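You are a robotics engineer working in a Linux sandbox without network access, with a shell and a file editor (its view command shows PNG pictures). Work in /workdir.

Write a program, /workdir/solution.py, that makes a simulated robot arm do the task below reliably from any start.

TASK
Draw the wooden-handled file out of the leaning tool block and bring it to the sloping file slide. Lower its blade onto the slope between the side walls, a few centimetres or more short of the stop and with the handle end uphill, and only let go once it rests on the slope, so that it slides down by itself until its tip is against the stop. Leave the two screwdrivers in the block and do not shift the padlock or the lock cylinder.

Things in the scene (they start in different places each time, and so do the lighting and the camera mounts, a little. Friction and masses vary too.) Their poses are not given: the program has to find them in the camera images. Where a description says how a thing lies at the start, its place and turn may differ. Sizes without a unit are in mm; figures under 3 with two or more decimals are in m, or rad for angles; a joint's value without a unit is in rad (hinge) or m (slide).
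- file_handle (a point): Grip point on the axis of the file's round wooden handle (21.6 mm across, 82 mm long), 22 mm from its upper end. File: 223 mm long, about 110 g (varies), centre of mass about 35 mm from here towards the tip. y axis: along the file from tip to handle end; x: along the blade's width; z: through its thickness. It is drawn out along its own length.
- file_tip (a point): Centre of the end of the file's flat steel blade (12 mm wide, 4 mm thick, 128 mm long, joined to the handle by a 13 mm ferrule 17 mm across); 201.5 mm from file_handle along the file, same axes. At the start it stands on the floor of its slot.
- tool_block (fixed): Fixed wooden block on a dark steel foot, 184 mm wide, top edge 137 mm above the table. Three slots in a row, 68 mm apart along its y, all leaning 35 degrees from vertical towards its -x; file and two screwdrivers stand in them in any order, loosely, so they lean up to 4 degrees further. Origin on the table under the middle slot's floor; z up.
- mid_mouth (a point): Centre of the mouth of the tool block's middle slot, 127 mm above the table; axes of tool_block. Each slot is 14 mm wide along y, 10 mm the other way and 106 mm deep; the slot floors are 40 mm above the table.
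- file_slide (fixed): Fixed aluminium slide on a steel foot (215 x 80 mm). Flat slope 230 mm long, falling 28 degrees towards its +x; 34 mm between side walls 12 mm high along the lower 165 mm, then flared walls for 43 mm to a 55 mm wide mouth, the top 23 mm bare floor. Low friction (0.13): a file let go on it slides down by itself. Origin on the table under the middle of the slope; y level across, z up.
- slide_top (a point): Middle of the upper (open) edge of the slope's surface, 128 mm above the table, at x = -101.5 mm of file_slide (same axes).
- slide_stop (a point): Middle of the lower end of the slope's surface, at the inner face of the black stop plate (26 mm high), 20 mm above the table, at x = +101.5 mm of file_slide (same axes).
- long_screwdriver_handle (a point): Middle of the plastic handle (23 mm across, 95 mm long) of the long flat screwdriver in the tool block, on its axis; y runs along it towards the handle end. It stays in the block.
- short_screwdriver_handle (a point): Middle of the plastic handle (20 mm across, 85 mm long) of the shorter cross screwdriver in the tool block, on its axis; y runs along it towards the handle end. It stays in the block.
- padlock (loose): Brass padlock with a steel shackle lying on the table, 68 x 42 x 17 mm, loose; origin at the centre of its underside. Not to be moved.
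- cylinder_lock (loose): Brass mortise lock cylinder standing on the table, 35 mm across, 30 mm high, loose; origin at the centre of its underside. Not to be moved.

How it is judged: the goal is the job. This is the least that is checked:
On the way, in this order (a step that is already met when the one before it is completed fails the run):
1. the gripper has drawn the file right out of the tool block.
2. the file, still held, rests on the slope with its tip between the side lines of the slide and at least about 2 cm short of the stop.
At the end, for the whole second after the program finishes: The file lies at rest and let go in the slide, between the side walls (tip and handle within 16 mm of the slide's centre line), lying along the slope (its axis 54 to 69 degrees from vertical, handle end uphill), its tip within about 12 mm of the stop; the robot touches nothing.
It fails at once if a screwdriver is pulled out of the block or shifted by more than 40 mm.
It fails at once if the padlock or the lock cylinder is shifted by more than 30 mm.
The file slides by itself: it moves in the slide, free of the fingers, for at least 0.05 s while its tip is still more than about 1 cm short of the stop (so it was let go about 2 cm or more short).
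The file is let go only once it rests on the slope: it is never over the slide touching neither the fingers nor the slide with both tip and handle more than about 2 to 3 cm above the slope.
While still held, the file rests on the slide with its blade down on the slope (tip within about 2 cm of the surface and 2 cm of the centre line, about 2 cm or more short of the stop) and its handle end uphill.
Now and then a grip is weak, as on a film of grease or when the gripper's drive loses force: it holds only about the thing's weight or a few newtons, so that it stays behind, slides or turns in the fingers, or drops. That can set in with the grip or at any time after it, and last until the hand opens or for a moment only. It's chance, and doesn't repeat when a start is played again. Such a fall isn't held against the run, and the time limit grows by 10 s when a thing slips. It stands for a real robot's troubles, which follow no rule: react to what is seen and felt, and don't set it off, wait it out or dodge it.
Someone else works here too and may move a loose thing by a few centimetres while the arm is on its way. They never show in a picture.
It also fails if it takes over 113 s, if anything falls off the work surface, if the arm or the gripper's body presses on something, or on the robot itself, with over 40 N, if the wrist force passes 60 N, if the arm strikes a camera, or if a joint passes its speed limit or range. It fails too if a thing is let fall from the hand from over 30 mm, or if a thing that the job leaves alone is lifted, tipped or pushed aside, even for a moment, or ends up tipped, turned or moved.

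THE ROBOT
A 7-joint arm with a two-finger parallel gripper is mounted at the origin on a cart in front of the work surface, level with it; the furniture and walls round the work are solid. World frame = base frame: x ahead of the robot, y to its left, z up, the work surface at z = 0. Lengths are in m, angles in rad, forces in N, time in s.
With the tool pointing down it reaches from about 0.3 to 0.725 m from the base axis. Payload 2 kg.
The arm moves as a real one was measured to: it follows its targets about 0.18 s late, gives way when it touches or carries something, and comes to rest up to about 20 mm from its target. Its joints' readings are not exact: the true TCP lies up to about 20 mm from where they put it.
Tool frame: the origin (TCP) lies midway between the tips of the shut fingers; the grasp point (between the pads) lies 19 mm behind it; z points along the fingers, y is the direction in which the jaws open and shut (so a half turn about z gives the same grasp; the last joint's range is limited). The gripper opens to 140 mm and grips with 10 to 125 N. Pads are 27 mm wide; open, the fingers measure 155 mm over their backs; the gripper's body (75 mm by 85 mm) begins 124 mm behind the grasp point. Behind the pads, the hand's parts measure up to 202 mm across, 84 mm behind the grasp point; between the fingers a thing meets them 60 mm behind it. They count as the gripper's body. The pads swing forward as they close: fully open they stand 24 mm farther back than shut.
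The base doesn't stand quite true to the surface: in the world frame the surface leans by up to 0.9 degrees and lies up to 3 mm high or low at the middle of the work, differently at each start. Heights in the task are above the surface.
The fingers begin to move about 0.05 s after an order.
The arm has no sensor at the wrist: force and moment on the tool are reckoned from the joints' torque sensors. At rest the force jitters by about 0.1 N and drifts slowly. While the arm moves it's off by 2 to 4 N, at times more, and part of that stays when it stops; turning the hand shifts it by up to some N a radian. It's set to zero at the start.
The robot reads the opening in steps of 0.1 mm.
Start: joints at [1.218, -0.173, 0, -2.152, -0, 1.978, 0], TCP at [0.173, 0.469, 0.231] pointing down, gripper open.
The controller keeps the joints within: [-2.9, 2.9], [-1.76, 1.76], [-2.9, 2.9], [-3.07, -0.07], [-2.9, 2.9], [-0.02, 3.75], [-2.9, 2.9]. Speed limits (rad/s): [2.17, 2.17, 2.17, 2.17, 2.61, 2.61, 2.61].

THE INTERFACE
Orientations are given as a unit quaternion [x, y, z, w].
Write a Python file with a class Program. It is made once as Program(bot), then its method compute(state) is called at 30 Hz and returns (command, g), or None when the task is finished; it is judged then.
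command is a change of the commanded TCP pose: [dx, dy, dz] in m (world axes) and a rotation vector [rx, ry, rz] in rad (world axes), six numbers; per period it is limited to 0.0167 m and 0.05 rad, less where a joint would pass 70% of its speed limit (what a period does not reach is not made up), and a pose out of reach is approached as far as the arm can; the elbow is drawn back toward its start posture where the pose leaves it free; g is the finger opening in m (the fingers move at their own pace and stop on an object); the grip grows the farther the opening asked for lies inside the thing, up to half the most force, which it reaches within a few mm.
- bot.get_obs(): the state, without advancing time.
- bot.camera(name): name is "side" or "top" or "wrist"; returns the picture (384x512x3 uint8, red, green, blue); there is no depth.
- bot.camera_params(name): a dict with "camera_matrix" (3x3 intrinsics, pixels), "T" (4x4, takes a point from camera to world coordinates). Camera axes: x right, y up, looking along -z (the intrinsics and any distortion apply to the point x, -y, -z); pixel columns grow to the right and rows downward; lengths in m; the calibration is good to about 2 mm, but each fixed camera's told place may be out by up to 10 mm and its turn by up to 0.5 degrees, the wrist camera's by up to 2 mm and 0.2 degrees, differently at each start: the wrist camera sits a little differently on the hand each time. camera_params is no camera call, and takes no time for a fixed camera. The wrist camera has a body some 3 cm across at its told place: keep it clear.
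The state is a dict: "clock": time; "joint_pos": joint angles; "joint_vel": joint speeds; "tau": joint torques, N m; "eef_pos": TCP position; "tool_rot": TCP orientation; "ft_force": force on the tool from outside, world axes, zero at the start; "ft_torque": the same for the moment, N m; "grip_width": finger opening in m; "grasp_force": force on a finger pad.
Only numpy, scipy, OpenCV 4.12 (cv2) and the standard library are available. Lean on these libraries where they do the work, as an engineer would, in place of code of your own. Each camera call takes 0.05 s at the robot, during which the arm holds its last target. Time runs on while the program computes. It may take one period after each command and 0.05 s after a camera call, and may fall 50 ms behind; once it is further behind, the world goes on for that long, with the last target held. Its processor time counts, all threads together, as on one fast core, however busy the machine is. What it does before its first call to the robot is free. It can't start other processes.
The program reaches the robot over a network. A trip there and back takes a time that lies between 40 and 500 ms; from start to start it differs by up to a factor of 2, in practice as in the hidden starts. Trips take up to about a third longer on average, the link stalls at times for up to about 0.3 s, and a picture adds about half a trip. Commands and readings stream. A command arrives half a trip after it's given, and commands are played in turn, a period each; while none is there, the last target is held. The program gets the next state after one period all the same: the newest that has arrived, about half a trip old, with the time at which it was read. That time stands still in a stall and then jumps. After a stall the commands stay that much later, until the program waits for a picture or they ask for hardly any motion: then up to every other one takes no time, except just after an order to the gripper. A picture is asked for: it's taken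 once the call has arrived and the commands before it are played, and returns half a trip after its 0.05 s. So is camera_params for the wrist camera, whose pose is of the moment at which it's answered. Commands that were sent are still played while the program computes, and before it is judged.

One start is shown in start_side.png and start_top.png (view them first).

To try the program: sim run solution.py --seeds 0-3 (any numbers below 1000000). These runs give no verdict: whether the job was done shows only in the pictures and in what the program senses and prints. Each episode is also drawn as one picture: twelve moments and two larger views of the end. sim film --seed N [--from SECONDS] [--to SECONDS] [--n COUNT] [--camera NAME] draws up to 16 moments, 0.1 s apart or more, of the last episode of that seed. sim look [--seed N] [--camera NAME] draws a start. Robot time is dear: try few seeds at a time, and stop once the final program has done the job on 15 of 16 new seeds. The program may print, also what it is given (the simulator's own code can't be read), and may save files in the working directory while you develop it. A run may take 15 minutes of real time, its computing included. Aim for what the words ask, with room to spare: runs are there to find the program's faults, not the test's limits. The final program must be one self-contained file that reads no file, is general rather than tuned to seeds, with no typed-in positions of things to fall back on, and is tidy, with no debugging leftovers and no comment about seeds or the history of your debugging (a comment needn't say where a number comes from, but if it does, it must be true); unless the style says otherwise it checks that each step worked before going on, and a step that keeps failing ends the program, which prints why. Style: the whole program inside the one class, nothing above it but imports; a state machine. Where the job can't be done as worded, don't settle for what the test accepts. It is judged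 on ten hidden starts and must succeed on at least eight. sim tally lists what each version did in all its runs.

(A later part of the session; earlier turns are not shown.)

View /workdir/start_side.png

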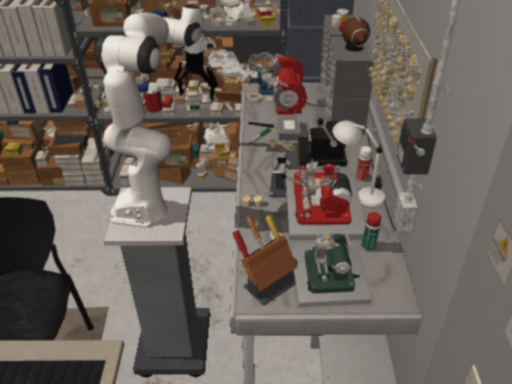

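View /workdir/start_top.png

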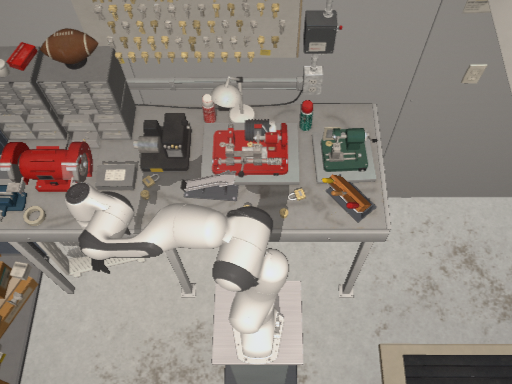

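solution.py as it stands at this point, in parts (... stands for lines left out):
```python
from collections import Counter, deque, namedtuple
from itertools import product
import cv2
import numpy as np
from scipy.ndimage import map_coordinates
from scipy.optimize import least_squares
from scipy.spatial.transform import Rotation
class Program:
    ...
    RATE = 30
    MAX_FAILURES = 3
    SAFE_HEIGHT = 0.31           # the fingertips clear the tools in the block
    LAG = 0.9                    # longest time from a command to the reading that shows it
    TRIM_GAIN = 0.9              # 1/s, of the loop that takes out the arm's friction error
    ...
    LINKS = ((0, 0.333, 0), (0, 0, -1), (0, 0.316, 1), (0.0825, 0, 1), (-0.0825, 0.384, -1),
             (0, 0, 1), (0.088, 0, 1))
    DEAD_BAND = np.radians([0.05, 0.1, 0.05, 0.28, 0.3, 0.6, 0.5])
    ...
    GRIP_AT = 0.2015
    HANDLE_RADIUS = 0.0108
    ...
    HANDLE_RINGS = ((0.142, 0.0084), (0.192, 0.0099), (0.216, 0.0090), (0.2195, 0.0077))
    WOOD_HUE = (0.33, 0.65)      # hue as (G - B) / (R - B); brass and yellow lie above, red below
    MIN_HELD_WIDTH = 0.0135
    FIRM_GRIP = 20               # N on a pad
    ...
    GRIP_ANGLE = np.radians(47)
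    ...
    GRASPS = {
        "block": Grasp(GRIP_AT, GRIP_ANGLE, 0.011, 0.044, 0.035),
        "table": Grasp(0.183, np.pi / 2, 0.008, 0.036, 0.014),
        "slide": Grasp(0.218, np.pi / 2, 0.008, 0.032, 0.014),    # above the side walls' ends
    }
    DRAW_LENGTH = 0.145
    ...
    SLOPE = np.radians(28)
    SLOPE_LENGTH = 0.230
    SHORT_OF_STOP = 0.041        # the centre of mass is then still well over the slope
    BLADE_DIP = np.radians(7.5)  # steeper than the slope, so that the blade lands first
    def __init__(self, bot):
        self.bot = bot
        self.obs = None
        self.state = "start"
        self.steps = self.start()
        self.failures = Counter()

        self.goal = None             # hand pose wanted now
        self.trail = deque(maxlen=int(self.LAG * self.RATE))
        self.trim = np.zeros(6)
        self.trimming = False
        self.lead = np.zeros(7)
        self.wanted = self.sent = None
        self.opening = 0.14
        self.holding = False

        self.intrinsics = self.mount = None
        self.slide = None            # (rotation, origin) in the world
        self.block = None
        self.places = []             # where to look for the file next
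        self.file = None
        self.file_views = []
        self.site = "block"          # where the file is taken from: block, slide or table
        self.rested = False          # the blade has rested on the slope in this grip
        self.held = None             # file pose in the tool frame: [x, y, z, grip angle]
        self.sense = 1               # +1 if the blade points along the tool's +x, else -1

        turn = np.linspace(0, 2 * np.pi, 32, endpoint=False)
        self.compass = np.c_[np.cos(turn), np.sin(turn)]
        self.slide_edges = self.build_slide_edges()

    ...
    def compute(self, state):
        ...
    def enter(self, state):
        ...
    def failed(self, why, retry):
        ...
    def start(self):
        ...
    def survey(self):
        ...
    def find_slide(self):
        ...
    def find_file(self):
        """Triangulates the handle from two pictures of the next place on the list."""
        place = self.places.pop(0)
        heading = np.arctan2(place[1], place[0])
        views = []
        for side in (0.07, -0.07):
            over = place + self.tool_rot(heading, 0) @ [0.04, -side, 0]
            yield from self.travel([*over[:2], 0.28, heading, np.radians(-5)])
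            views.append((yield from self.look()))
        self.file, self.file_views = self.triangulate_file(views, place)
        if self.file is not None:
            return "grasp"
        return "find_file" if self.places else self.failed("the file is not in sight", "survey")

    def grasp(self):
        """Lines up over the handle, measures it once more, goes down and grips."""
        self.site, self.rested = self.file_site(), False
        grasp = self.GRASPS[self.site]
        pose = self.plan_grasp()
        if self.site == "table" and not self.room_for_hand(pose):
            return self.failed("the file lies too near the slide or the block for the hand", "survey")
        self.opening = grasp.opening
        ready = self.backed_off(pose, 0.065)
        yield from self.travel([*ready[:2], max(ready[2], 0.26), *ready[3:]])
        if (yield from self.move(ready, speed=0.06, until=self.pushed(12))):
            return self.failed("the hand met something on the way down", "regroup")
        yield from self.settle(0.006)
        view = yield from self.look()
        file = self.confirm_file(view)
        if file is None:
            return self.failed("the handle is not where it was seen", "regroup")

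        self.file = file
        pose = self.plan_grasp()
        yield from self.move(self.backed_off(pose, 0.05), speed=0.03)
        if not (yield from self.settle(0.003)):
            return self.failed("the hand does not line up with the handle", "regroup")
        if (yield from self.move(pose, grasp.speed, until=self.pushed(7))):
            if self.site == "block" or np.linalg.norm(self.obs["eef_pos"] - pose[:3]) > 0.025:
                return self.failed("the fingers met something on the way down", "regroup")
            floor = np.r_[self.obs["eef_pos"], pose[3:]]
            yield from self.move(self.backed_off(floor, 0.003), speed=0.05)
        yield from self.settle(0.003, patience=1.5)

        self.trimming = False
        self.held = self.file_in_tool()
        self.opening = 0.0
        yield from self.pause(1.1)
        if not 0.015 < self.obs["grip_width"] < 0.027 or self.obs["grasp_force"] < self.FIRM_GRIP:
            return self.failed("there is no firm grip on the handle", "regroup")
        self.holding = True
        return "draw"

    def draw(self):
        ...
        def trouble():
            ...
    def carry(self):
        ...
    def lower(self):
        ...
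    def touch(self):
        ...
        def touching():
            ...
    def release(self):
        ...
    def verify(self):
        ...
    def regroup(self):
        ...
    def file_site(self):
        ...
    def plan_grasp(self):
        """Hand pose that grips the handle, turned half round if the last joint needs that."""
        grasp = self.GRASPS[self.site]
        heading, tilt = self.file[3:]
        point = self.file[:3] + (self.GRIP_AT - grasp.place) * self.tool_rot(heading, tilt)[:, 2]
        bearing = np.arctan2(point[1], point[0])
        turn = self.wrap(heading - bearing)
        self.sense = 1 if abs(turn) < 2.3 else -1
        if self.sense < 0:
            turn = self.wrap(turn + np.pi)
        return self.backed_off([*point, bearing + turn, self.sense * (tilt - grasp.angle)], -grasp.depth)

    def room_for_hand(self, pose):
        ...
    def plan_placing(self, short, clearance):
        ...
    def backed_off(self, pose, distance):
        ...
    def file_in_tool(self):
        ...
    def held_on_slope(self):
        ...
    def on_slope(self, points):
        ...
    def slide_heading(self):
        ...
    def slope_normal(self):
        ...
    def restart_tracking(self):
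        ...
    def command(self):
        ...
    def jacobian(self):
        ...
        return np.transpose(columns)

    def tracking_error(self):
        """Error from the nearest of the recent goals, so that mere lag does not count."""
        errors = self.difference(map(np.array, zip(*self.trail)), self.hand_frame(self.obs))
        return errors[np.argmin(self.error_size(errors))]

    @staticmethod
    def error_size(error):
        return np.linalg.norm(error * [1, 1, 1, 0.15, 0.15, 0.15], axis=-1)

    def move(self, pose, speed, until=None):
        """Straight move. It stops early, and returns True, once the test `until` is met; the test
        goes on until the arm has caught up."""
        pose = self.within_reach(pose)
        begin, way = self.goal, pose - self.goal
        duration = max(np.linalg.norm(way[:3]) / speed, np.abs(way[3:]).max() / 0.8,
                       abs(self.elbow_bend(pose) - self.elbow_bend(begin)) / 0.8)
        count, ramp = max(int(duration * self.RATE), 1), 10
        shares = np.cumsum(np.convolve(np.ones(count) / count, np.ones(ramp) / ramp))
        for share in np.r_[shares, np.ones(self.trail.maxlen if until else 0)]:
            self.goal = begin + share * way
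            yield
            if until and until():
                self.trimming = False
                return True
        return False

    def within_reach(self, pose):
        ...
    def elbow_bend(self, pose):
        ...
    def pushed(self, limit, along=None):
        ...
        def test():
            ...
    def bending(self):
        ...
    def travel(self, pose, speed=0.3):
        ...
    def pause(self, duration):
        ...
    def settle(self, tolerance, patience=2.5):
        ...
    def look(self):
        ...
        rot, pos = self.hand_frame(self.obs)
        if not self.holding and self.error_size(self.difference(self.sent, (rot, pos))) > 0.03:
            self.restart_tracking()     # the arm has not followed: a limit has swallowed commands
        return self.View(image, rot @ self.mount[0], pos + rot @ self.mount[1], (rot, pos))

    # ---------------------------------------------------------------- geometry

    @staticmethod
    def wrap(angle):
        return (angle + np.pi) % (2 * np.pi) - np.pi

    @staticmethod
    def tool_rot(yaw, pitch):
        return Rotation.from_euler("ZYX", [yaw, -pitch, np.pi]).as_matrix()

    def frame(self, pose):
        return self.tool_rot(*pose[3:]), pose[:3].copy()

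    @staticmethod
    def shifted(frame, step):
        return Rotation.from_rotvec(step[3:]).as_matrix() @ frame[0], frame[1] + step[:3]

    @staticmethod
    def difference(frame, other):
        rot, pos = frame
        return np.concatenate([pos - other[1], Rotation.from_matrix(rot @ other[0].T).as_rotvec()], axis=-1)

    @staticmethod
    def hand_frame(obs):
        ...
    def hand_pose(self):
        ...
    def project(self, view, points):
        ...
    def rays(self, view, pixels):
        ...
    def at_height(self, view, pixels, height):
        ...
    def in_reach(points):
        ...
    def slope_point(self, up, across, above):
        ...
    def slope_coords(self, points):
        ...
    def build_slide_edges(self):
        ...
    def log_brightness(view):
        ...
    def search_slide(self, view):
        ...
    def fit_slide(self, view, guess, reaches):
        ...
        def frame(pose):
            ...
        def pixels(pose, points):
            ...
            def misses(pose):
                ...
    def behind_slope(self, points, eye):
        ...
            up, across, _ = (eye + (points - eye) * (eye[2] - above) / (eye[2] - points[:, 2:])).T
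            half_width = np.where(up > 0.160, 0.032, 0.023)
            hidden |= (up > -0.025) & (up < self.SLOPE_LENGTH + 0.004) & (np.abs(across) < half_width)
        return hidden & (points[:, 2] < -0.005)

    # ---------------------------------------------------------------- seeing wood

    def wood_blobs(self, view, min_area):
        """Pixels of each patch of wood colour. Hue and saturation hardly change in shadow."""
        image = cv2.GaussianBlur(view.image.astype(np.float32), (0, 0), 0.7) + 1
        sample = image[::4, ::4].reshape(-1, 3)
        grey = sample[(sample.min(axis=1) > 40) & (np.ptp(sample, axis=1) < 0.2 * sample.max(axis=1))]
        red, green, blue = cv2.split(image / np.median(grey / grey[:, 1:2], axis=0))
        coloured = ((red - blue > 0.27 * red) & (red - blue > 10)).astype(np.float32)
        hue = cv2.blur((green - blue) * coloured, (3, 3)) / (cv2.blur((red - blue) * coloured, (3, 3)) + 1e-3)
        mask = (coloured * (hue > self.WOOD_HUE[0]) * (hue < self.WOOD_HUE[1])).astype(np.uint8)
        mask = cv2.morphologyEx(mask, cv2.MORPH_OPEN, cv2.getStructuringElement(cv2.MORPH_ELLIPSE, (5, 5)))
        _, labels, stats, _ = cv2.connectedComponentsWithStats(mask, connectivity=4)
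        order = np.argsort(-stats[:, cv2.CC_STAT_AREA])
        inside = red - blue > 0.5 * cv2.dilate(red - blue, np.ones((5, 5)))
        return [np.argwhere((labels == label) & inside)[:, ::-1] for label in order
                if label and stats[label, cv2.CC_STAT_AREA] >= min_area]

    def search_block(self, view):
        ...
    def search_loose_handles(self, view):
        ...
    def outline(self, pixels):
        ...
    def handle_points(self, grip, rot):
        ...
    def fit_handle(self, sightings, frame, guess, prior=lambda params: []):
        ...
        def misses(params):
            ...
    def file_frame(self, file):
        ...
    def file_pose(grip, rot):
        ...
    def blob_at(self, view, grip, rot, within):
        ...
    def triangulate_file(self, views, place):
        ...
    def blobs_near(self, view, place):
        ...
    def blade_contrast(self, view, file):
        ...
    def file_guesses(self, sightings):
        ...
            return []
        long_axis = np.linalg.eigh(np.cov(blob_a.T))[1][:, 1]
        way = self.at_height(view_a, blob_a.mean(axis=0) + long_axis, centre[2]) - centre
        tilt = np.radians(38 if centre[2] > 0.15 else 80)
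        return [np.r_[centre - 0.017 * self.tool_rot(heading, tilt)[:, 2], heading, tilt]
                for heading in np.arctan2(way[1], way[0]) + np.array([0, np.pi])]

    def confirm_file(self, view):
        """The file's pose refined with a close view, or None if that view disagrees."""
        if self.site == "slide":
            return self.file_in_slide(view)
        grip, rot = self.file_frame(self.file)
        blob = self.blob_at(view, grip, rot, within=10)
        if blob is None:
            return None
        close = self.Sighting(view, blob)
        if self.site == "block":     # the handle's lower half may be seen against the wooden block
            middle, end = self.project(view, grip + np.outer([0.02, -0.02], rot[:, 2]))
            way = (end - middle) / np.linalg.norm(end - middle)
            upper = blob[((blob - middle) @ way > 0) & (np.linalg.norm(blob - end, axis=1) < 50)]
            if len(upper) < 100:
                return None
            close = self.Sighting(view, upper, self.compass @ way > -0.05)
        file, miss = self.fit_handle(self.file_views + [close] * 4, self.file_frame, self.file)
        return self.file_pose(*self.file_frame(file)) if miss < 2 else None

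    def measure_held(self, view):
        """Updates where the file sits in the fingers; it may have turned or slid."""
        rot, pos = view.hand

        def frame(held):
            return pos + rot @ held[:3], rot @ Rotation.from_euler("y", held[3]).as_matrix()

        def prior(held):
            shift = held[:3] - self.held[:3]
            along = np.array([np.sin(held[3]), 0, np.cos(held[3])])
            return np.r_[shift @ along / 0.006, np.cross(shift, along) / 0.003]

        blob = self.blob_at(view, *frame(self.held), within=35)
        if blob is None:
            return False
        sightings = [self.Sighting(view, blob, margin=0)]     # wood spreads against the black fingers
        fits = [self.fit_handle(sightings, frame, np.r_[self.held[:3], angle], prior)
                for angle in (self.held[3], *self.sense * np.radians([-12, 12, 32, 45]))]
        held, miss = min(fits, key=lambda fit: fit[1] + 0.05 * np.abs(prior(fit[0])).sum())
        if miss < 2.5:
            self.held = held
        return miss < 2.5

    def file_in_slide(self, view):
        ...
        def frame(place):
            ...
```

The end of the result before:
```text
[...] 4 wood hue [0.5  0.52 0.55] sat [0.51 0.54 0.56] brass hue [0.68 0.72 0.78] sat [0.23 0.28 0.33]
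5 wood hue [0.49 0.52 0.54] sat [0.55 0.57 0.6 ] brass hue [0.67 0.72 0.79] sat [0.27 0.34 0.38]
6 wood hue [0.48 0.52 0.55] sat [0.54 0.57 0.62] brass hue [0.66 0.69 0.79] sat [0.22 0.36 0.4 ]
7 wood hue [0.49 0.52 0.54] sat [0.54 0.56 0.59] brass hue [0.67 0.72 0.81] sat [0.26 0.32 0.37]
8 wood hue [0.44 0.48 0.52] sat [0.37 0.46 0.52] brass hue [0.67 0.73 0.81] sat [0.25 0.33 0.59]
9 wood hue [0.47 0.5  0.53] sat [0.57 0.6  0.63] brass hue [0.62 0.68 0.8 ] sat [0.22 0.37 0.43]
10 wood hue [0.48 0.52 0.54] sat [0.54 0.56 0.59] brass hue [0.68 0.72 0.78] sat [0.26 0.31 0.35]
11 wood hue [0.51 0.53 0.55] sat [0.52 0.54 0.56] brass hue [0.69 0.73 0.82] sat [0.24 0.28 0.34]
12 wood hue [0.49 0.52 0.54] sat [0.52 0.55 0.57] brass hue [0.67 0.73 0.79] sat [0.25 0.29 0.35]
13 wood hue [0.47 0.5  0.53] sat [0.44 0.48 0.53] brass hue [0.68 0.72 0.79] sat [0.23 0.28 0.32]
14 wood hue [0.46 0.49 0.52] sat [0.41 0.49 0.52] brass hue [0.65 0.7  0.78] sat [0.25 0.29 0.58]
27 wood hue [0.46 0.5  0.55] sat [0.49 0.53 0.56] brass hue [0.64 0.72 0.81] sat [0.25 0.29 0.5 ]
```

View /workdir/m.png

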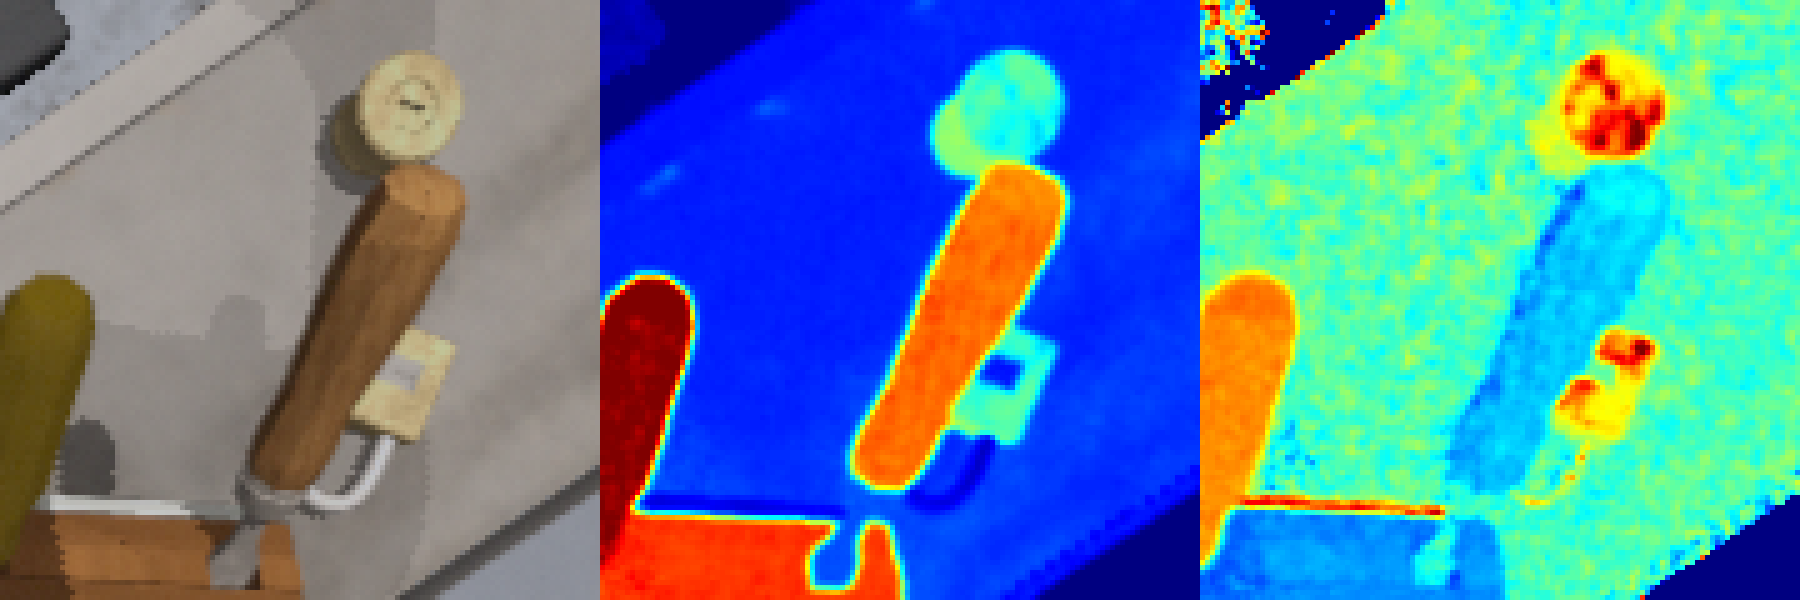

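```bash
cd /workdir; python3 - <<'E'
s=open('solution.py').read()
def rep(a,b,n=1):
    global s
    assert s.count(a)>=1,a
    s=s.replace(a,b)
def cut(a,b,new):
    global s
    i=s.index(a);j=s.index(b,i);s=s[:i]+new+s[j:]
cut("    WOOD_HUE","    MIN_HELD",'''    WOOD_HUE = (0.33, 0.595)     # hue as (G - B) / (R - B); red lies below, brass and yellow above
    BRASS_HUE = (0.62, 0.9)
''')
cut("    def wood_blobs","        mask = cv2.morphologyEx",'''    @staticmethod
    def colour_mask(view, hues, min_saturation):
        """Pixels of the given hues, and the picture's chroma. Hue hardly changes in shadow."""
        image = cv2.GaussianBlur(view.image.astype(np.float32), (0, 0), 0.7) + 1
        sample = image[::4, ::4].reshape(-1, 3)
        grey = sample[(sample.min(axis=1) > 40) & (np.ptp(sample, axis=1) < 0.2 * sample.max(axis=1))]
        red, green, blue = cv2.split(image / np.median(grey / grey[:, 1:2], axis=0))
        chroma = red - blue
        coloured = (chroma > min_saturation * red) & (chroma > 10)
        hue = cv2.blur((green - blue) * coloured, (3, 3)) / (cv2.blur(chroma * coloured, (3, 3)) + 1e-3)
        return (coloured & (hue > hues[0]) & (hue < hues[1])).astype(np.uint8), chroma

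    def wood_blobs(self, view, min_area):
        """Pixels of each wood-coloured patch, largest first."""
        mask, chroma = self.colour_mask(view, self.WOOD_HUE, 0.27)
''')
rep("inside = red - blue > 0.5 * cv2.dilate(red - blue,","inside = chroma > 0.5 * cv2.dilate(chroma,")
cut("    def confirm_file","    def measure_held",'''    def confirm_file(self, view):
        """The file's pose refined with a close view, or None if that view disagrees."""
        if self.site == "slide":
            return self.file_in_slide(view)
        grip, rot = self.file_frame(self.file)
        blob = self.blob_at(view, grip, rot, within=10)
        if blob is None:
            return None
        if self.site == "table":     # the earlier views were distant: only their tilt is kept
            file, miss = self.fit_handle([self.Sighting(view, blob)], self.file_frame, self.file,
                                         lambda file: [(file[4] - self.file[4]) / 0.002])
        else:                        # the handle's lower half may be seen against the wooden block
            middle, end = self.project(view, grip + np.outer([0.02, -0.02], rot[:, 2]))
            way = (end - middle) / np.linalg.norm(end - middle)
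            upper = blob[((blob - middle) @ way > 0) & (np.linalg.norm(blob - end, axis=1) < 50)]
            if len(upper) < 100:
                return None
            close = self.Sighting(view, upper, self.compass @ way > -0.05)
            file, miss = self.fit_handle(self.file_views + [close] * 4, self.file_frame, self.file)
        return self.file_pose(*self.file_frame(file)) if miss < 2 else None

    def free_grip_place(self, view):
        """A place on a lying handle where neither finger would come down on a lock, or None."""
        brass, _ = self.colour_mask(view, self.BRASS_HUE, 0.2)
        grip, rot = self.file_frame(self.file)
        fingers = np.array(list(product([0.005, 0.019], [-0.028, -0.021, -0.014, 0.014, 0.021, 0.028],
                                        np.linspace(-0.016, 0.016, 9))))
        for place in self.grip_place + np.array([0, -0.008, 0.008, -0.016, 0.016, -0.022, 0.024]):
            pixels = self.project(view, grip + (fingers + [0, 0, self.GRIP_AT - place]) @ rot.T)
            if map_coordinates(brass, pixels.T[::-1], order=0).sum() <= 1:
                return place
        return None

''')
rep('''        grasp = self.GRASPS[self.site]
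        pose = self.plan_grasp()
''','''        grasp = self.GRASPS[self.site]
        self.grip_place = grasp.place
        pose = self.plan_grasp()
''')
rep('''        self.file = file
        pose = self.plan_grasp()
''','''        self.file = file
        if self.site == "table":
            self.grip_place = self.free_grip_place(view)
            if self.grip_place is None:
                return self.failed("a lock lies in the way of the fingers", "regroup")
        pose = self.plan_grasp()
''')
rep("(self.GRIP_AT - grasp.place)","(self.GRIP_AT - self.grip_place)")
rep("        self.rested = False  ","        self.grip_place = None\n        self.rested = False  ")
rep('''            over = place + self.tool_rot(heading, 0) @ [0.04, -side, 0]''','''            over = place + self.tool_rot(heading, 0) @ [beyond, -side, 0]''')
rep('''        views = []
''','''        beyond = (0.04, 0.07, 0.02)[self.failures["find_file"]]     # past the block, the handle stands clear of it
        views = []
''')
open('solution.py','w').write(s)
E
python3 -c "
from dev.show import *
for n,i in ((28,8),(29,9)):
  d,P=load(n);s,t,v,k=d['V'][i];v=P.View(*v);P.file=k['file'];P.site='table';P.grip_place=.183;P.file=P.confirm_file(v);print(P.file,P.free_grip_place(v))
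for n in (7,8,9,10,11,12,13,14,27,28,29):
  d,P=load(n);V=[(s,P.View(*v),k) for s,t,v,k in d['V']]
  P.file,P.file_views=P.triangulate_file([V[2][1],V[3][1]],P.search_block(V[0][1]));print(n,P.file,P.confirm_file(V[4][1]))
"; cat solution.py; awk 'length>110' solution.py
```

```text
[ 0.4486 -0.0379  0.0221  0.4828  1.8694] 0.183
[ 0.4085 -0.0518  0.0188  1.411   1.5515] 0.16699999999999998
7 [ 0.3749 -0.3061  0.198  -0.8799  0.726 ] [ 0.3756 -0.3068  0.1996 -0.88    0.7037]
8 [ 0.4228 -0.3087  0.2007 -0.6402  0.7148] [ 0.4234 -0.31    0.2036 -0.619   0.6862]
9 [ 0.4376 -0.2186  0.1948 -0.7106  0.7595] [ 0.4389 -0.2204  0.1989 -0.7012  0.707 ]
10 [ 0.5041 -0.2617  0.1936 -0.9572  0.7463] None
11 [ 0.4402 -0.2088  0.2002 -1.0681  0.7626] [ 0.4417 -0.2093  0.2026 -1.0979  0.7329]
12 [ 0.3556 -0.3175  0.1963 -0.9678  0.7497] [ 0.357  -0.3188  0.2001 -0.9692  0.7038]
13 [ 0.3873 -0.3156  0.2013 -0.9776  0.7145] [ 0.3886 -0.317   0.2045 -0.9742  0.6686]
14 [ 0.4565 -0.2595  0.1963 -0.6795  0.7514] [ 0.4577 -0.2617  0.2005 -0.6552  0.6968]
27 [ 0.4241 -0.3119  0.2017 -0.6942  0.7335] [ 0.4251 -0.313   0.2052 -0.6927  0.6955]
28 [ 0.4382 -0.2185  0.1959 -0.7145  0.7617] [ 0.4397 -0.2202  0.2005 -0.7092  0.7046]
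29 [ 0.4231 -0.3089  0.2014 -0.6431  0.7163] [ 0.424  -0.31    0.2047 -0.6297  0.6826]
from collections import Counter, deque, namedtuple
from itertools import product

import cv2
import numpy as np
from scipy.ndimage import map_coordinates
from scipy.optimize import least_squares
from scipy.spatial.transform import Rotation


class Program:
    """Draws the file from the tool block, lays it on the slide and lets it slide to the stop.

    A state machine: each state is a generator that yields once per control period and returns
    the name of the next state.

        survey -> find_slide -> find_file -> grasp -> draw -> carry -> lower -> touch
               -> release -> verify -> done

    Losing the file leads through `regroup` back to a search. Everything is measured with the
    wrist camera, close to where the hand will work, so the arm's own errors mostly cancel.

    A hand pose is [x, y, z, yaw, pitch]: the jaws stay level, yaw is the heading of the tool's
    x axis and pitch swings the fingers from straight down towards that heading. A file pose is
    [x, y, z, heading, tilt]: its grip point, and the direction to its tip in the same angles.
    """

    View = namedtuple("View", "image rot pos hand")
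    Sighting = namedtuple("Sighting", "view blob sides margin", defaults=[slice(None), 0.5])

    RATE = 30
    MAX_FAILURES = 3
    SAFE_HEIGHT = 0.31           # the fingertips clear the tools in the block
    LAG = 0.9                    # longest time from a command to the reading that shows it
    TRIM_GAIN = 0.9              # 1/s, of the loop that takes out the arm's friction error
    # The arm's links (offset, length, twist in quarter turns), and how far each joint's target
    # must lead it before friction lets it move.
    LINKS = ((0, 0.333, 0), (0, 0, -1), (0, 0.316, 1), (0.0825, 0, 1), (-0.0825, 0.384, -1),
             (0, 0, 1), (0.088, 0, 1))
    DEAD_BAND = np.radians([0.05, 0.1, 0.05, 0.28, 0.3, 0.6, 0.5])

    # The file. Places along it are measured from the tip.
    GRIP_AT = 0.2015
    HANDLE_RADIUS = 0.0108
    # Outline of the visible wood as (place, radius), fitted to wrist pictures.
    HANDLE_RINGS = ((0.142, 0.0084), (0.192, 0.0099), (0.216, 0.0090), (0.2195, 0.0077))
    WOOD_HUE = (0.33, 0.595)     # hue as (G - B) / (R - B); red lies below, brass and yellow above
    BRASS_HUE = (0.62, 0.9)
    MIN_HELD_WIDTH = 0.0135
    FIRM_GRIP = 20               # N on a pad

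    # The grasp. The grip angle lies between the fingers and the file; at this value the wrist
    # camera sees the file between the fingers.
    GRIP_ANGLE = np.radians(47)
    Grasp = namedtuple("Grasp", "place angle depth opening speed")
    GRASPS = {
        "block": Grasp(GRIP_AT, GRIP_ANGLE, 0.011, 0.044, 0.035),
        "table": Grasp(0.183, np.pi / 2, 0.008, 0.036, 0.014),
        "slide": Grasp(0.218, np.pi / 2, 0.008, 0.032, 0.014),    # above the side walls' ends
    }
    DRAW_LENGTH = 0.145

    # The slide and the placing.
    SLOPE = np.radians(28)
    SLOPE_LENGTH = 0.230
    SHORT_OF_STOP = 0.041        # the centre of mass is then still well over the slope
    BLADE_DIP = np.radians(7.5)  # steeper than the slope, so that the blade lands first

    def __init__(self, bot):
        self.bot = bot
        self.obs = None
        self.state = "start"
        self.steps = self.start()
        self.failures = Counter()

        self.goal = None             # hand pose wanted now
        self.trail = deque(maxlen=int(self.LAG * self.RATE))
        self.trim = np.zeros(6)
        self.trimming = False
        self.lead = np.zeros(7)
        self.wanted = self.sent = None
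        self.opening = 0.14
        self.holding = False

        self.intrinsics = self.mount = None
        self.slide = None            # (rotation, origin) in the world
        self.block = None
        self.places = []             # where to look for the file next
        self.file = None
        self.file_views = []
        self.site = "block"          # where the file is taken from: block, slide or table
        self.grip_place = None
        self.rested = False          # the blade has rested on the slope in this grip
        self.held = None             # file pose in the tool frame: [x, y, z, grip angle]
        self.sense = 1               # +1 if the blade points along the tool's +x, else -1

        turn = np.linspace(0, 2 * np.pi, 32, endpoint=False)
        self.compass = np.c_[np.cos(turn), np.sin(turn)]
        self.slide_edges = self.build_slide_edges()

    # ---------------------------------------------------------------- state machine

    def compute(self, state):
        self.obs = state
        if self.holding and state["grip_width"] < self.MIN_HELD_WIDTH:
            self.holding = False
            self.enter(self.failed("the file slipped out of the fingers", "regroup"))
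        while self.state not in ("done", "give_up"):
            try:
                next(self.steps)
                return self.command(), self.opening
            except StopIteration as finished:
                self.enter(finished.value)
        return None

    def enter(self, state):
        self.state = state
        if state not in ("done", "give_up"):
            self.steps = getattr(self, state)()

    def failed(self, why, retry):
        """Counts a failure of the present state and names the state to go on with."""
        self.failures[self.state] += 1
        if self.failures[self.state] >= self.MAX_FAILURES:
            print(f"Giving up, '{self.state}' keeps failing: {why}.")
            return "give_up"
        print(f"'{self.state}' failed: {why}. Going to '{retry}'.")
        return retry

    # ---------------------------------------------------------------- states

    def start(self):
        params = self.bot.camera_params("wrist")
        rot, pos = self.hand_frame(self.obs)
        self.intrinsics = params["camera_matrix"]
        self.mount = (rot.T @ params["T"][:3, :3] * [1, -1, -1], rot.T @ (params["T"][:3, 3] - pos))
        self.restart_tracking()
        yield
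        return "survey"

    def survey(self):
        """Looks over the work from above, from another side after each failure."""
        side = (-0.08, 0.3, -0.45)[self.failures["survey"]]
        self.opening = 0.14
        yield from self.travel([0.53 * np.cos(side), 0.53 * np.sin(side), 0.45, side, 0.05])
        view = yield from self.look()
        if self.slide is None:
            self.slide = self.search_slide(view)
        if self.block is None:
            self.block = self.search_block(view)
        if self.slide is None or self.block is None:
            return self.failed("the slide or the tool block is not in sight", "survey")
        self.places = [self.block]
        if self.held is None:
            return "find_slide"
        self.places = self.search_loose_handles(view) + self.places
        return "find_file"

    def find_slide(self):
        """Measures the slide from close by, the hand turned as it will be for the placing."""
        rot, origin = self.slide
        over = origin + rot @ [0.02 - 0.02 * self.failures["find_slide"], 0, 0.24]
        yield from self.travel([*over, self.slide_heading(), np.radians(8)])
        view = yield from self.look()
        slide, support = self.fit_slide(view, self.slide, (10, 6, 4, 3, 2))
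        if support < 0.6:
            self.slide = None
            return self.failed("the picture does not match the slide", "survey")
        self.slide = slide
        return "find_file"

    def find_file(self):
        """Triangulates the handle from two pictures of the next place on the list."""
        place = self.places.pop(0)
        heading = np.arctan2(place[1], place[0])
        beyond = (0.04, 0.07, 0.02)[self.failures["find_file"]]     # past the block, the handle stands clear of it
        views = []
        for side in (0.07, -0.07):
            over = place + self.tool_rot(heading, 0) @ [beyond, -side, 0]
            yield from self.travel([*over[:2], 0.28, heading, np.radians(-5)])
            views.append((yield from self.look()))
        self.file, self.file_views = self.triangulate_file(views, place)
        if self.file is not None:
            return "grasp"
        return "find_file" if self.places else self.failed("the file is not in sight", "survey")

    def grasp(self):
        """Lines up over the handle, measures it once more, goes down and grips."""
        self.site, self.rested = self.file_site(), False
        grasp = self.GRASPS[self.site]
        self.grip_place = grasp.place
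        pose = self.plan_grasp()
        if self.site == "table" and not self.room_for_hand(pose):
            return self.failed("the file lies too near the slide or the block for the hand", "survey")
        self.opening = grasp.opening
        ready = self.backed_off(pose, 0.065)
        yield from self.travel([*ready[:2], max(ready[2], 0.26), *ready[3:]])
        if (yield from self.move(ready, speed=0.06, until=self.pushed(12))):
            return self.failed("the hand met something on the way down", "regroup")
        yield from self.settle(0.006)
        view = yield from self.look()
        file = self.confirm_file(view)
        if file is None:
            return self.failed("the handle is not where it was seen", "regroup")

        self.file = file
        if self.site == "table":
            self.grip_place = self.free_grip_place(view)
            if self.grip_place is None:
                return self.failed("a lock lies in the way of the fingers", "regroup")
        pose = self.plan_grasp()
        yield from self.move(self.backed_off(pose, 0.05), speed=0.03)
        if not (yield from self.settle(0.003)):
            return self.failed("the hand does not line up with the handle", "regroup")
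        if (yield from self.move(pose, grasp.speed, until=self.pushed(7))):
            if self.site == "block" or np.linalg.norm(self.obs["eef_pos"] - pose[:3]) > 0.025:
                return self.failed("the fingers met something on the way down", "regroup")
            floor = np.r_[self.obs["eef_pos"], pose[3:]]
            yield from self.move(self.backed_off(floor, 0.003), speed=0.05)
        yield from self.settle(0.003, patience=1.5)

        self.trimming = False
        self.held = self.file_in_tool()
        self.opening = 0.0
        yield from self.pause(1.1)
        if not 0.015 < self.obs["grip_width"] < 0.027 or self.obs["grasp_force"] < self.FIRM_GRIP:
            return self.failed("there is no firm grip on the handle", "regroup")
        self.holding = True
        return "draw"

    def draw(self):
        """Draws the file out along its own length; one that lies somewhere is simply lifted.
        If the grip gives way while the file can still go back, it is put back and gripped anew."""
        start, width, stuck = self.goal, self.obs["grip_width"], self.pushed(30)

        def trouble():
            weak = self.obs["grasp_force"] < self.FIRM_GRIP or self.obs["grip_width"] < width - 0.0015
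            return stuck() or (weak and np.linalg.norm(self.goal[:3] - start[:3]) < 0.09)

        if self.site == "block":
            way = -self.DRAW_LENGTH * self.tool_rot(*self.file[3:])[:, 2]
        else:
            way = [0, 0, 0.06]
        self.trimming = True
        if (yield from self.move(start + [*way, 0, 0], speed=0.06, until=trouble)):
            yield from self.move(start, speed=0.04, until=None if stuck() else self.pushed(10))
            return self.failed("the file does not come along with the hand", "regroup")
        return "carry"

    def carry(self):
        """Carries the file over the slope, high enough to clear everything even if it hangs."""
        rot, origin = self.slide
        hover = self.plan_placing(self.SHORT_OF_STOP, 0)
        hover[:3] = origin + rot @ [-0.06, 0, 0.36]
        if np.linalg.norm(self.goal[:2] - self.block[:2]) < 0.25:
            inland = np.r_[(self.block[:2] + origin[:2]) / 2, 0.43, (self.goal[3:] + hover[3:]) / 2]
            yield from self.travel(inland, speed=0.22)     # keeps the file away from the table's edge
            yield from self.move(hover, speed=0.22)
        else:
            yield from self.travel(hover, speed=0.22)
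        view = yield from self.look()
        if not self.measure_held(view):
            return self.failed("the handle is not seen between the fingers", "carry")
        return "lower"

    def lower(self):
        """Brings the blade to just above the slope.

        The grip point stays over the slope until a hanging file would have met it, so a file
        that has turned in the fingers lands between the walls and is turned back by the slope.
        """
        turned = self.sense * self.held[3] < self.GRIP_ANGLE - np.radians(12)
        self.trimming = True
        above = self.plan_placing(self.SHORT_OF_STOP, 0.018)
        if (yield from self.move(above, speed=0.05 if turned else 0.11, until=self.pushed(25))):
            return self.failed("the file met something on the way down", "carry")
        yield from self.settle(0.004, patience=0.5)
        view = yield from self.look()
        if not self.measure_held(view):
            return self.failed("the handle is not seen between the fingers", "carry")
        return "touch"

    def touch(self):
        """Goes down until the slope is felt, then checks how the file lies on it."""
        yield from self.move(self.plan_placing(self.SHORT_OF_STOP, 0.016), speed=0.03)
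        if not (yield from self.settle(0.0045, patience=3.0)):
            return self.failed("the hand does not line up with the slide", "lower")
        free_bending, pushed = self.bending(), self.pushed(5.5, along=self.slope_normal())

        def touching():
            blade_bears = self.bending() - free_bending > 0.35 and self.held_on_slope()[0][2] < 0.003
            return pushed() or blade_bears

        beyond = self.plan_placing(self.SHORT_OF_STOP, -0.028)
        felt = self.rested = yield from self.move(beyond, speed=0.010, until=touching)
< truncated lines 309-654 >
...k[::2, ::2])[:, ::-1], stop[2])
        stops = stops[self.in_reach(stops)].astype(np.float32)
        if not len(stops):
            return None

        pairs = np.array([points + 0.004 * bright, points - 0.004 * bright])[:, ::2] - stop
        found = []
        for heading in np.radians(np.arange(0, 360, 2.5)):
            rot = Rotation.from_euler("z", heading).as_matrix()
            pixels = self.project(view, stops[:, None, None] + pairs @ rot.T)
            u, v = np.moveaxis(np.clip(pixels + 0.5, 0, [511, 383]).astype(int), -1, 0)
            contrast = np.clip(-np.diff(shade[v, u], axis=1)[:, 0], -0.3, 0.3)
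            scores = np.where(signed[::2], contrast, np.abs(contrast)).mean(axis=1)
            found.append((scores.max(), (rot, stops[scores.argmax()] - rot @ stop)))
        found.sort(key=lambda item: -item[0])
        fits = [self.fit_slide(view, guess, (4, 3, 2)) for _, guess in found[:8]]
        slide, support = max(fits, key=lambda fit: fit[1])
        return slide if support > 0.6 else None

    def fit_slide(self, view, guess, reaches):
        """Fits the slide's edges to the picture, searching `reaches` pixels in turn.
        Returns its frame and the share of its visible edge points that were found."""
        shade = self.log_brightness(view)
        pose = np.r_[guess[1], Rotation.from_matrix(guess[0]).as_euler("ZYX")]

        def frame(pose):
            return Rotation.from_euler("ZYX", pose[3:]).as_matrix(), pose[:3]

        def pixels(pose, points):
            rot, origin = frame(pose)
            return self.project(view, points @ rot.T + origin)

        rot, origin = frame(pose)
        visible = ~self.behind_slope(self.slide_edges[0], (view.pos - origin) @ rot)
        points, tangents, bright, signed = (part[visible] for part in self.slide_edges)
        for reach in reaches:
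            here = pixels(pose, points)
            normals = (pixels(pose, points + 0.001 * tangents) - here)[:, ::-1] * [1, -1]
            normals /= np.linalg.norm(normals, axis=1)[:, None]
            normals *= np.sign(np.sum(normals * (pixels(pose, points + 0.001 * bright) - here), 1))[:, None]
            offsets = np.arange(-reach - 1, reach + 1.01, 0.25)
            samples = here[:, None] + offsets[:, None] * normals[:, None]
            profile = map_coordinates(shade, samples.T[::-1], order=1, mode="nearest").T
            rise, offsets = profile[:, 8:] - profile[:, :-8], offsets[4:-4]
            rise = np.where(signed[:, None], rise, np.abs(rise))
            best = np.argmax(rise * np.exp(-0.5 * (offsets / reach) ** 2), axis=1)
            clear = rise[np.arange(len(best)), best] > 0.08
            edges = here + offsets[best, None] * normals

            def misses(pose):
                return np.sum((pixels(pose, points) - edges) * normals, axis=1)[clear]

            pose = least_squares(lambda pose: np.r_[misses(pose), pose[2] / 0.02, pose[4:] / 0.015],
                                 pose, loss="soft_l1", f_scale=0.5, max_nfev=12,
                                 x_scale=[0.001] * 3 + [0.01] * 3).x
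        return frame(pose), np.sum(np.abs(misses(pose)) < 1) / len(points)

    def behind_slope(self, points, eye):
        """Which of the foot's points the slope hides from the eye; all in the slide's frame."""
        points, eye = self.slope_coords(points), self.slope_coords(eye)
        hidden = np.zeros(len(points), bool)
        for above in (0, 0.012):
            up, across, _ = (eye + (points - eye) * (eye[2] - above) / (eye[2] - points[:, 2:])).T
            half_width = np.where(up > 0.160, 0.032, 0.023)
            hidden |= (up > -0.025) & (up < self.SLOPE_LENGTH + 0.004) & (np.abs(across) < half_width)
        return hidden & (points[:, 2] < -0.005)

    # ---------------------------------------------------------------- seeing wood

    @staticmethod
    def colour_mask(view, hues, min_saturation):
        """Pixels of the given hues, and the picture's chroma. Hue hardly changes in shadow."""
        image = cv2.GaussianBlur(view.image.astype(np.float32), (0, 0), 0.7) + 1
        sample = image[::4, ::4].reshape(-1, 3)
        grey = sample[(sample.min(axis=1) > 40) & (np.ptp(sample, axis=1) < 0.2 * sample.max(axis=1))]
        red, green, blue = cv2.split(image / np.median(grey / grey[:, 1:2], axis=0))
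        chroma = red - blue
        coloured = (chroma > min_saturation * red) & (chroma > 10)
        hue = cv2.blur((green - blue) * coloured, (3, 3)) / (cv2.blur(chroma * coloured, (3, 3)) + 1e-3)
        return (coloured & (hue > hues[0]) & (hue < hues[1])).astype(np.uint8), chroma

    def wood_blobs(self, view, min_area):
        """Pixels of each wood-coloured patch, largest first."""
        mask, chroma = self.colour_mask(view, self.WOOD_HUE, 0.27)
        mask = cv2.morphologyEx(mask, cv2.MORPH_OPEN, cv2.getStructuringElement(cv2.MORPH_ELLIPSE, (5, 5)))
        _, labels, stats, _ = cv2.connectedComponentsWithStats(mask, connectivity=4)
        order = np.argsort(-stats[:, cv2.CC_STAT_AREA])
        inside = chroma > 0.5 * cv2.dilate(chroma, np.ones((5, 5)))
        return [np.argwhere((labels == label) & inside)[:, ::-1] for label in order
                if label and stats[label, cv2.CC_STAT_AREA] >= min_area]

    def search_block(self, view):
        for blob in self.wood_blobs(view, 1200):
            centre = self.at_height(view, blob.mean(axis=0), 0.11)
            if self.in_reach(centre):
                return centre
        return None

    def search_loose_handles(self, view):
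        """Places of the wood-coloured patches that are too small to be the block."""
        places = [self.at_height(view, blob.mean(axis=0), 0.04)
                  for blob in self.wood_blobs(view, 80) if len(blob) < 800]
        return [place for place in places if self.in_reach(place)][:2]

    def outline(self, pixels):
        """How far a set of pixels extends in each compass direction."""
        return (pixels @ self.compass.T).max(axis=0)

    def handle_points(self, grip, rot):
        """Rings on the handle of a file whose axis towards the tip is the z axis of `rot`."""
        rings = [np.c_[radius * self.compass, np.full(len(self.compass), self.GRIP_AT - place)]
                 for place, radius in self.HANDLE_RINGS]
        return grip + np.concatenate(rings) @ rot.T

    def fit_handle(self, sightings, frame, guess, prior=lambda params: []):
        """Fits the handle's outline to the sightings; `frame` turns the parameters into the
        file's grip point and rotation. Returns them and the mean miss in pixels."""
        outlines = [(seen.view, self.outline(seen.blob) + seen.margin, seen.sides) for seen in sightings]

        def misses(params):
            points = self.handle_points(*frame(params))
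            return np.concatenate([(self.outline(self.project(view, points)) - outline)[sides]
                                   for view, outline, sides in outlines])

        scale = [0.001] * 3 + [0.02] * (len(guess) - 3)
        params = least_squares(lambda params: np.r_[misses(params), prior(params)], guess,
                               loss="soft_l1", f_scale=0.7, x_scale=scale, max_nfev=25, ftol=1e-4).x
        return params, np.abs(misses(params)).mean()

    def file_frame(self, file):
        return file[:3], self.tool_rot(*file[3:])

    @staticmethod
    def file_pose(grip, rot):
        return np.r_[grip, np.arctan2(rot[1, 2], rot[0, 2]), np.arccos(-rot[2, 2])]

    def blob_at(self, view, grip, rot, within):
        """The wood-coloured patch at the place where this file's handle would be seen."""
        expected = self.project(view, self.handle_points(grip, rot)).mean(axis=0)
        for blob in self.wood_blobs(view, 100):
            if np.linalg.norm(blob - expected, axis=1).min() < within:
                return blob
        return None

    def triangulate_file(self, views, place):
        """Best file pose from the wood-coloured patches near the place, and that pair of sightings.
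        The handle looks much the same either way round, so the blade must tell which it is."""
        found = []
        first, second = (self.blobs_near(view, place) for view in views)
        for sightings in (list(map(self.Sighting, views, pair)) for pair in product(first, second)):
            for guess in self.file_guesses(sightings):
                file, miss = self.fit_handle(sightings, self.file_frame, guess)
                file = self.file_pose(*self.file_frame(file))
                tip_height = file[2] - self.GRIP_AT * np.cos(file[4])
                if miss < 1.5 and self.in_reach(file[:3]) and -0.04 < tip_height < 0.18:
                    blade = np.mean([self.blade_contrast(view, file) for view in views])
                    found.append((miss - 4 * blade, file, sightings))
        return min(found, key=lambda item: item[0])[1:] if found else (None, [])

    def blobs_near(self, view, place):
        """The three patches nearest to the place that are not too large for the handle."""
        blobs = [blob for blob in self.wood_blobs(view, 150) if len(blob) < 2000]
        return sorted(blobs, key=lambda blob: np.linalg.norm(blob.mean(axis=0) - self.project(view, place)))[:3]

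    def blade_contrast(self, view, file):
        """How much a strip stands out from both its sides where this file's blade would be."""
        grip, rot = self.file_frame(file)
        along, across = np.meshgrid(self.GRIP_AT - np.linspace(0.06, 0.125, 14), np.arange(-8, 9) * 0.002)
        pixels = self.project(view, grip + along[..., None] * rot[:, 2] + across[..., None] * rot[:, 1])
        shade = map_coordinates(self.log_brightness(view), pixels.T[::-1], order=1, mode="nearest")
        left, right = (np.median(shade[:, 5:-5] - side, axis=0) for side in (shade[:, :-10], shade[:, 10:]))
        return np.maximum(np.minimum(left, right), -np.maximum(left, right)).max()

    def file_guesses(self, sightings):
        """The two file poses, tip at either end, that the patches' centres and long axes give."""
        (view_a, blob_a, *_), (view_b, blob_b, *_) = sightings
        ray_a, ray_b = self.rays(view_a, blob_a.mean(axis=0)), self.rays(view_b, blob_b.mean(axis=0))
        depths = np.linalg.lstsq(np.c_[ray_a, -ray_b], view_b.pos - view_a.pos, rcond=None)[0]
        centre = view_a.pos + depths[0] * ray_a
        if depths[0] < 0.15 or np.linalg.norm(view_b.pos + depths[1] * ray_b - centre) > 0.015:
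            return []
        long_axis = np.linalg.eigh(np.cov(blob_a.T))[1][:, 1]
        way = self.at_height(view_a, blob_a.mean(axis=0) + long_axis, centre[2]) - centre
        tilt = np.radians(38 if centre[2] > 0.15 else 80)
        return [np.r_[centre - 0.017 * self.tool_rot(heading, tilt)[:, 2], heading, tilt]
                for heading in np.arctan2(way[1], way[0]) + np.array([0, np.pi])]

    def confirm_file(self, view):
        """The file's pose refined with a close view, or None if that view disagrees."""
        if self.site == "slide":
            return self.file_in_slide(view)
        grip, rot = self.file_frame(self.file)
        blob = self.blob_at(view, grip, rot, within=10)
        if blob is None:
            return None
        if self.site == "table":     # the earlier views were distant: only their tilt is kept
            file, miss = self.fit_handle([self.Sighting(view, blob)], self.file_frame, self.file,
                                         lambda file: [(file[4] - self.file[4]) / 0.002])
        else:                        # the handle's lower half may be seen against the wooden block
            middle, end = self.project(view, grip + np.outer([0.02, -0.02], rot[:, 2]))
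            way = (end - middle) / np.linalg.norm(end - middle)
            upper = blob[((blob - middle) @ way > 0) & (np.linalg.norm(blob - end, axis=1) < 50)]
            if len(upper) < 100:
                return None
            close = self.Sighting(view, upper, self.compass @ way > -0.05)
            file, miss = self.fit_handle(self.file_views + [close] * 4, self.file_frame, self.file)
        return self.file_pose(*self.file_frame(file)) if miss < 2 else None

    def free_grip_place(self, view):
        """A place on a lying handle where neither finger would come down on a lock, or None."""
        brass, _ = self.colour_mask(view, self.BRASS_HUE, 0.2)
        grip, rot = self.file_frame(self.file)
        fingers = np.array(list(product([0.005, 0.019], [-0.028, -0.021, -0.014, 0.014, 0.021, 0.028],
                                        np.linspace(-0.016, 0.016, 9))))
        for place in self.grip_place + np.array([0, -0.008, 0.008, -0.016, 0.016, -0.022, 0.024]):
            pixels = self.project(view, grip + (fingers + [0, 0, self.GRIP_AT - place]) @ rot.T)
            if map_coordinates(brass, pixels.T[::-1], order=0).sum() <= 1:
                return place
        return None

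    def measure_held(self, view):
        """Updates where the file sits in the fingers; it may have turned or slid."""
        rot, pos = view.hand

        def frame(held):
            return pos + rot @ held[:3], rot @ Rotation.from_euler("y", held[3]).as_matrix()

        def prior(held):
            shift = held[:3] - self.held[:3]
            along = np.array([np.sin(held[3]), 0, np.cos(held[3])])
            return np.r_[shift @ along / 0.006, np.cross(shift, along) / 0.003]

        blob = self.blob_at(view, *frame(self.held), within=35)
        if blob is None:
            return False
        sightings = [self.Sighting(view, blob, margin=0)]     # wood spreads against the black fingers
        fits = [self.fit_handle(sightings, frame, np.r_[self.held[:3], angle], prior)
                for angle in (self.held[3], *self.sense * np.radians([-12, 12, 32, 45]))]
        held, miss = min(fits, key=lambda fit: fit[1] + 0.05 * np.abs(prior(fit[0])).sum())
        if miss < 2.5:
            self.held = held
        return miss < 2.5

    def file_in_slide(self, view):
        """Pose of a file that lies in the slide, handle uphill, or None."""
        rot, origin = self.slide

        def frame(place):
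            lying = self.tool_rot(place[3], np.pi / 2 - self.SLOPE)
            return origin + rot @ self.slope_point(*place[:3]), rot @ lying

        home = np.array([self.GRIP_AT, 0, self.HANDLE_RADIUS, 0])
        blob = self.blob_at(view, *frame(home), within=20)
        if blob is None:
            return None
        sightings = [self.Sighting(view, blob)]
        place, miss = self.fit_handle(sightings, frame, home, lambda place: [(place[2] - home[2]) / 0.0001])
        if miss > 2.5 or abs(place[1]) > 0.02 or abs(place[3]) > 0.25 or place[0] < home[0] - 0.02:
            return None
        return self.file_pose(*frame(place))
        beyond = (0.04, 0.07, 0.02)[self.failures["find_file"]]     # past the block, the handle stands clear of it
        return sorted(blobs, key=lambda blob: np.linalg.norm(blob.mean(axis=0) - self.project(view, place)))[:3]
```

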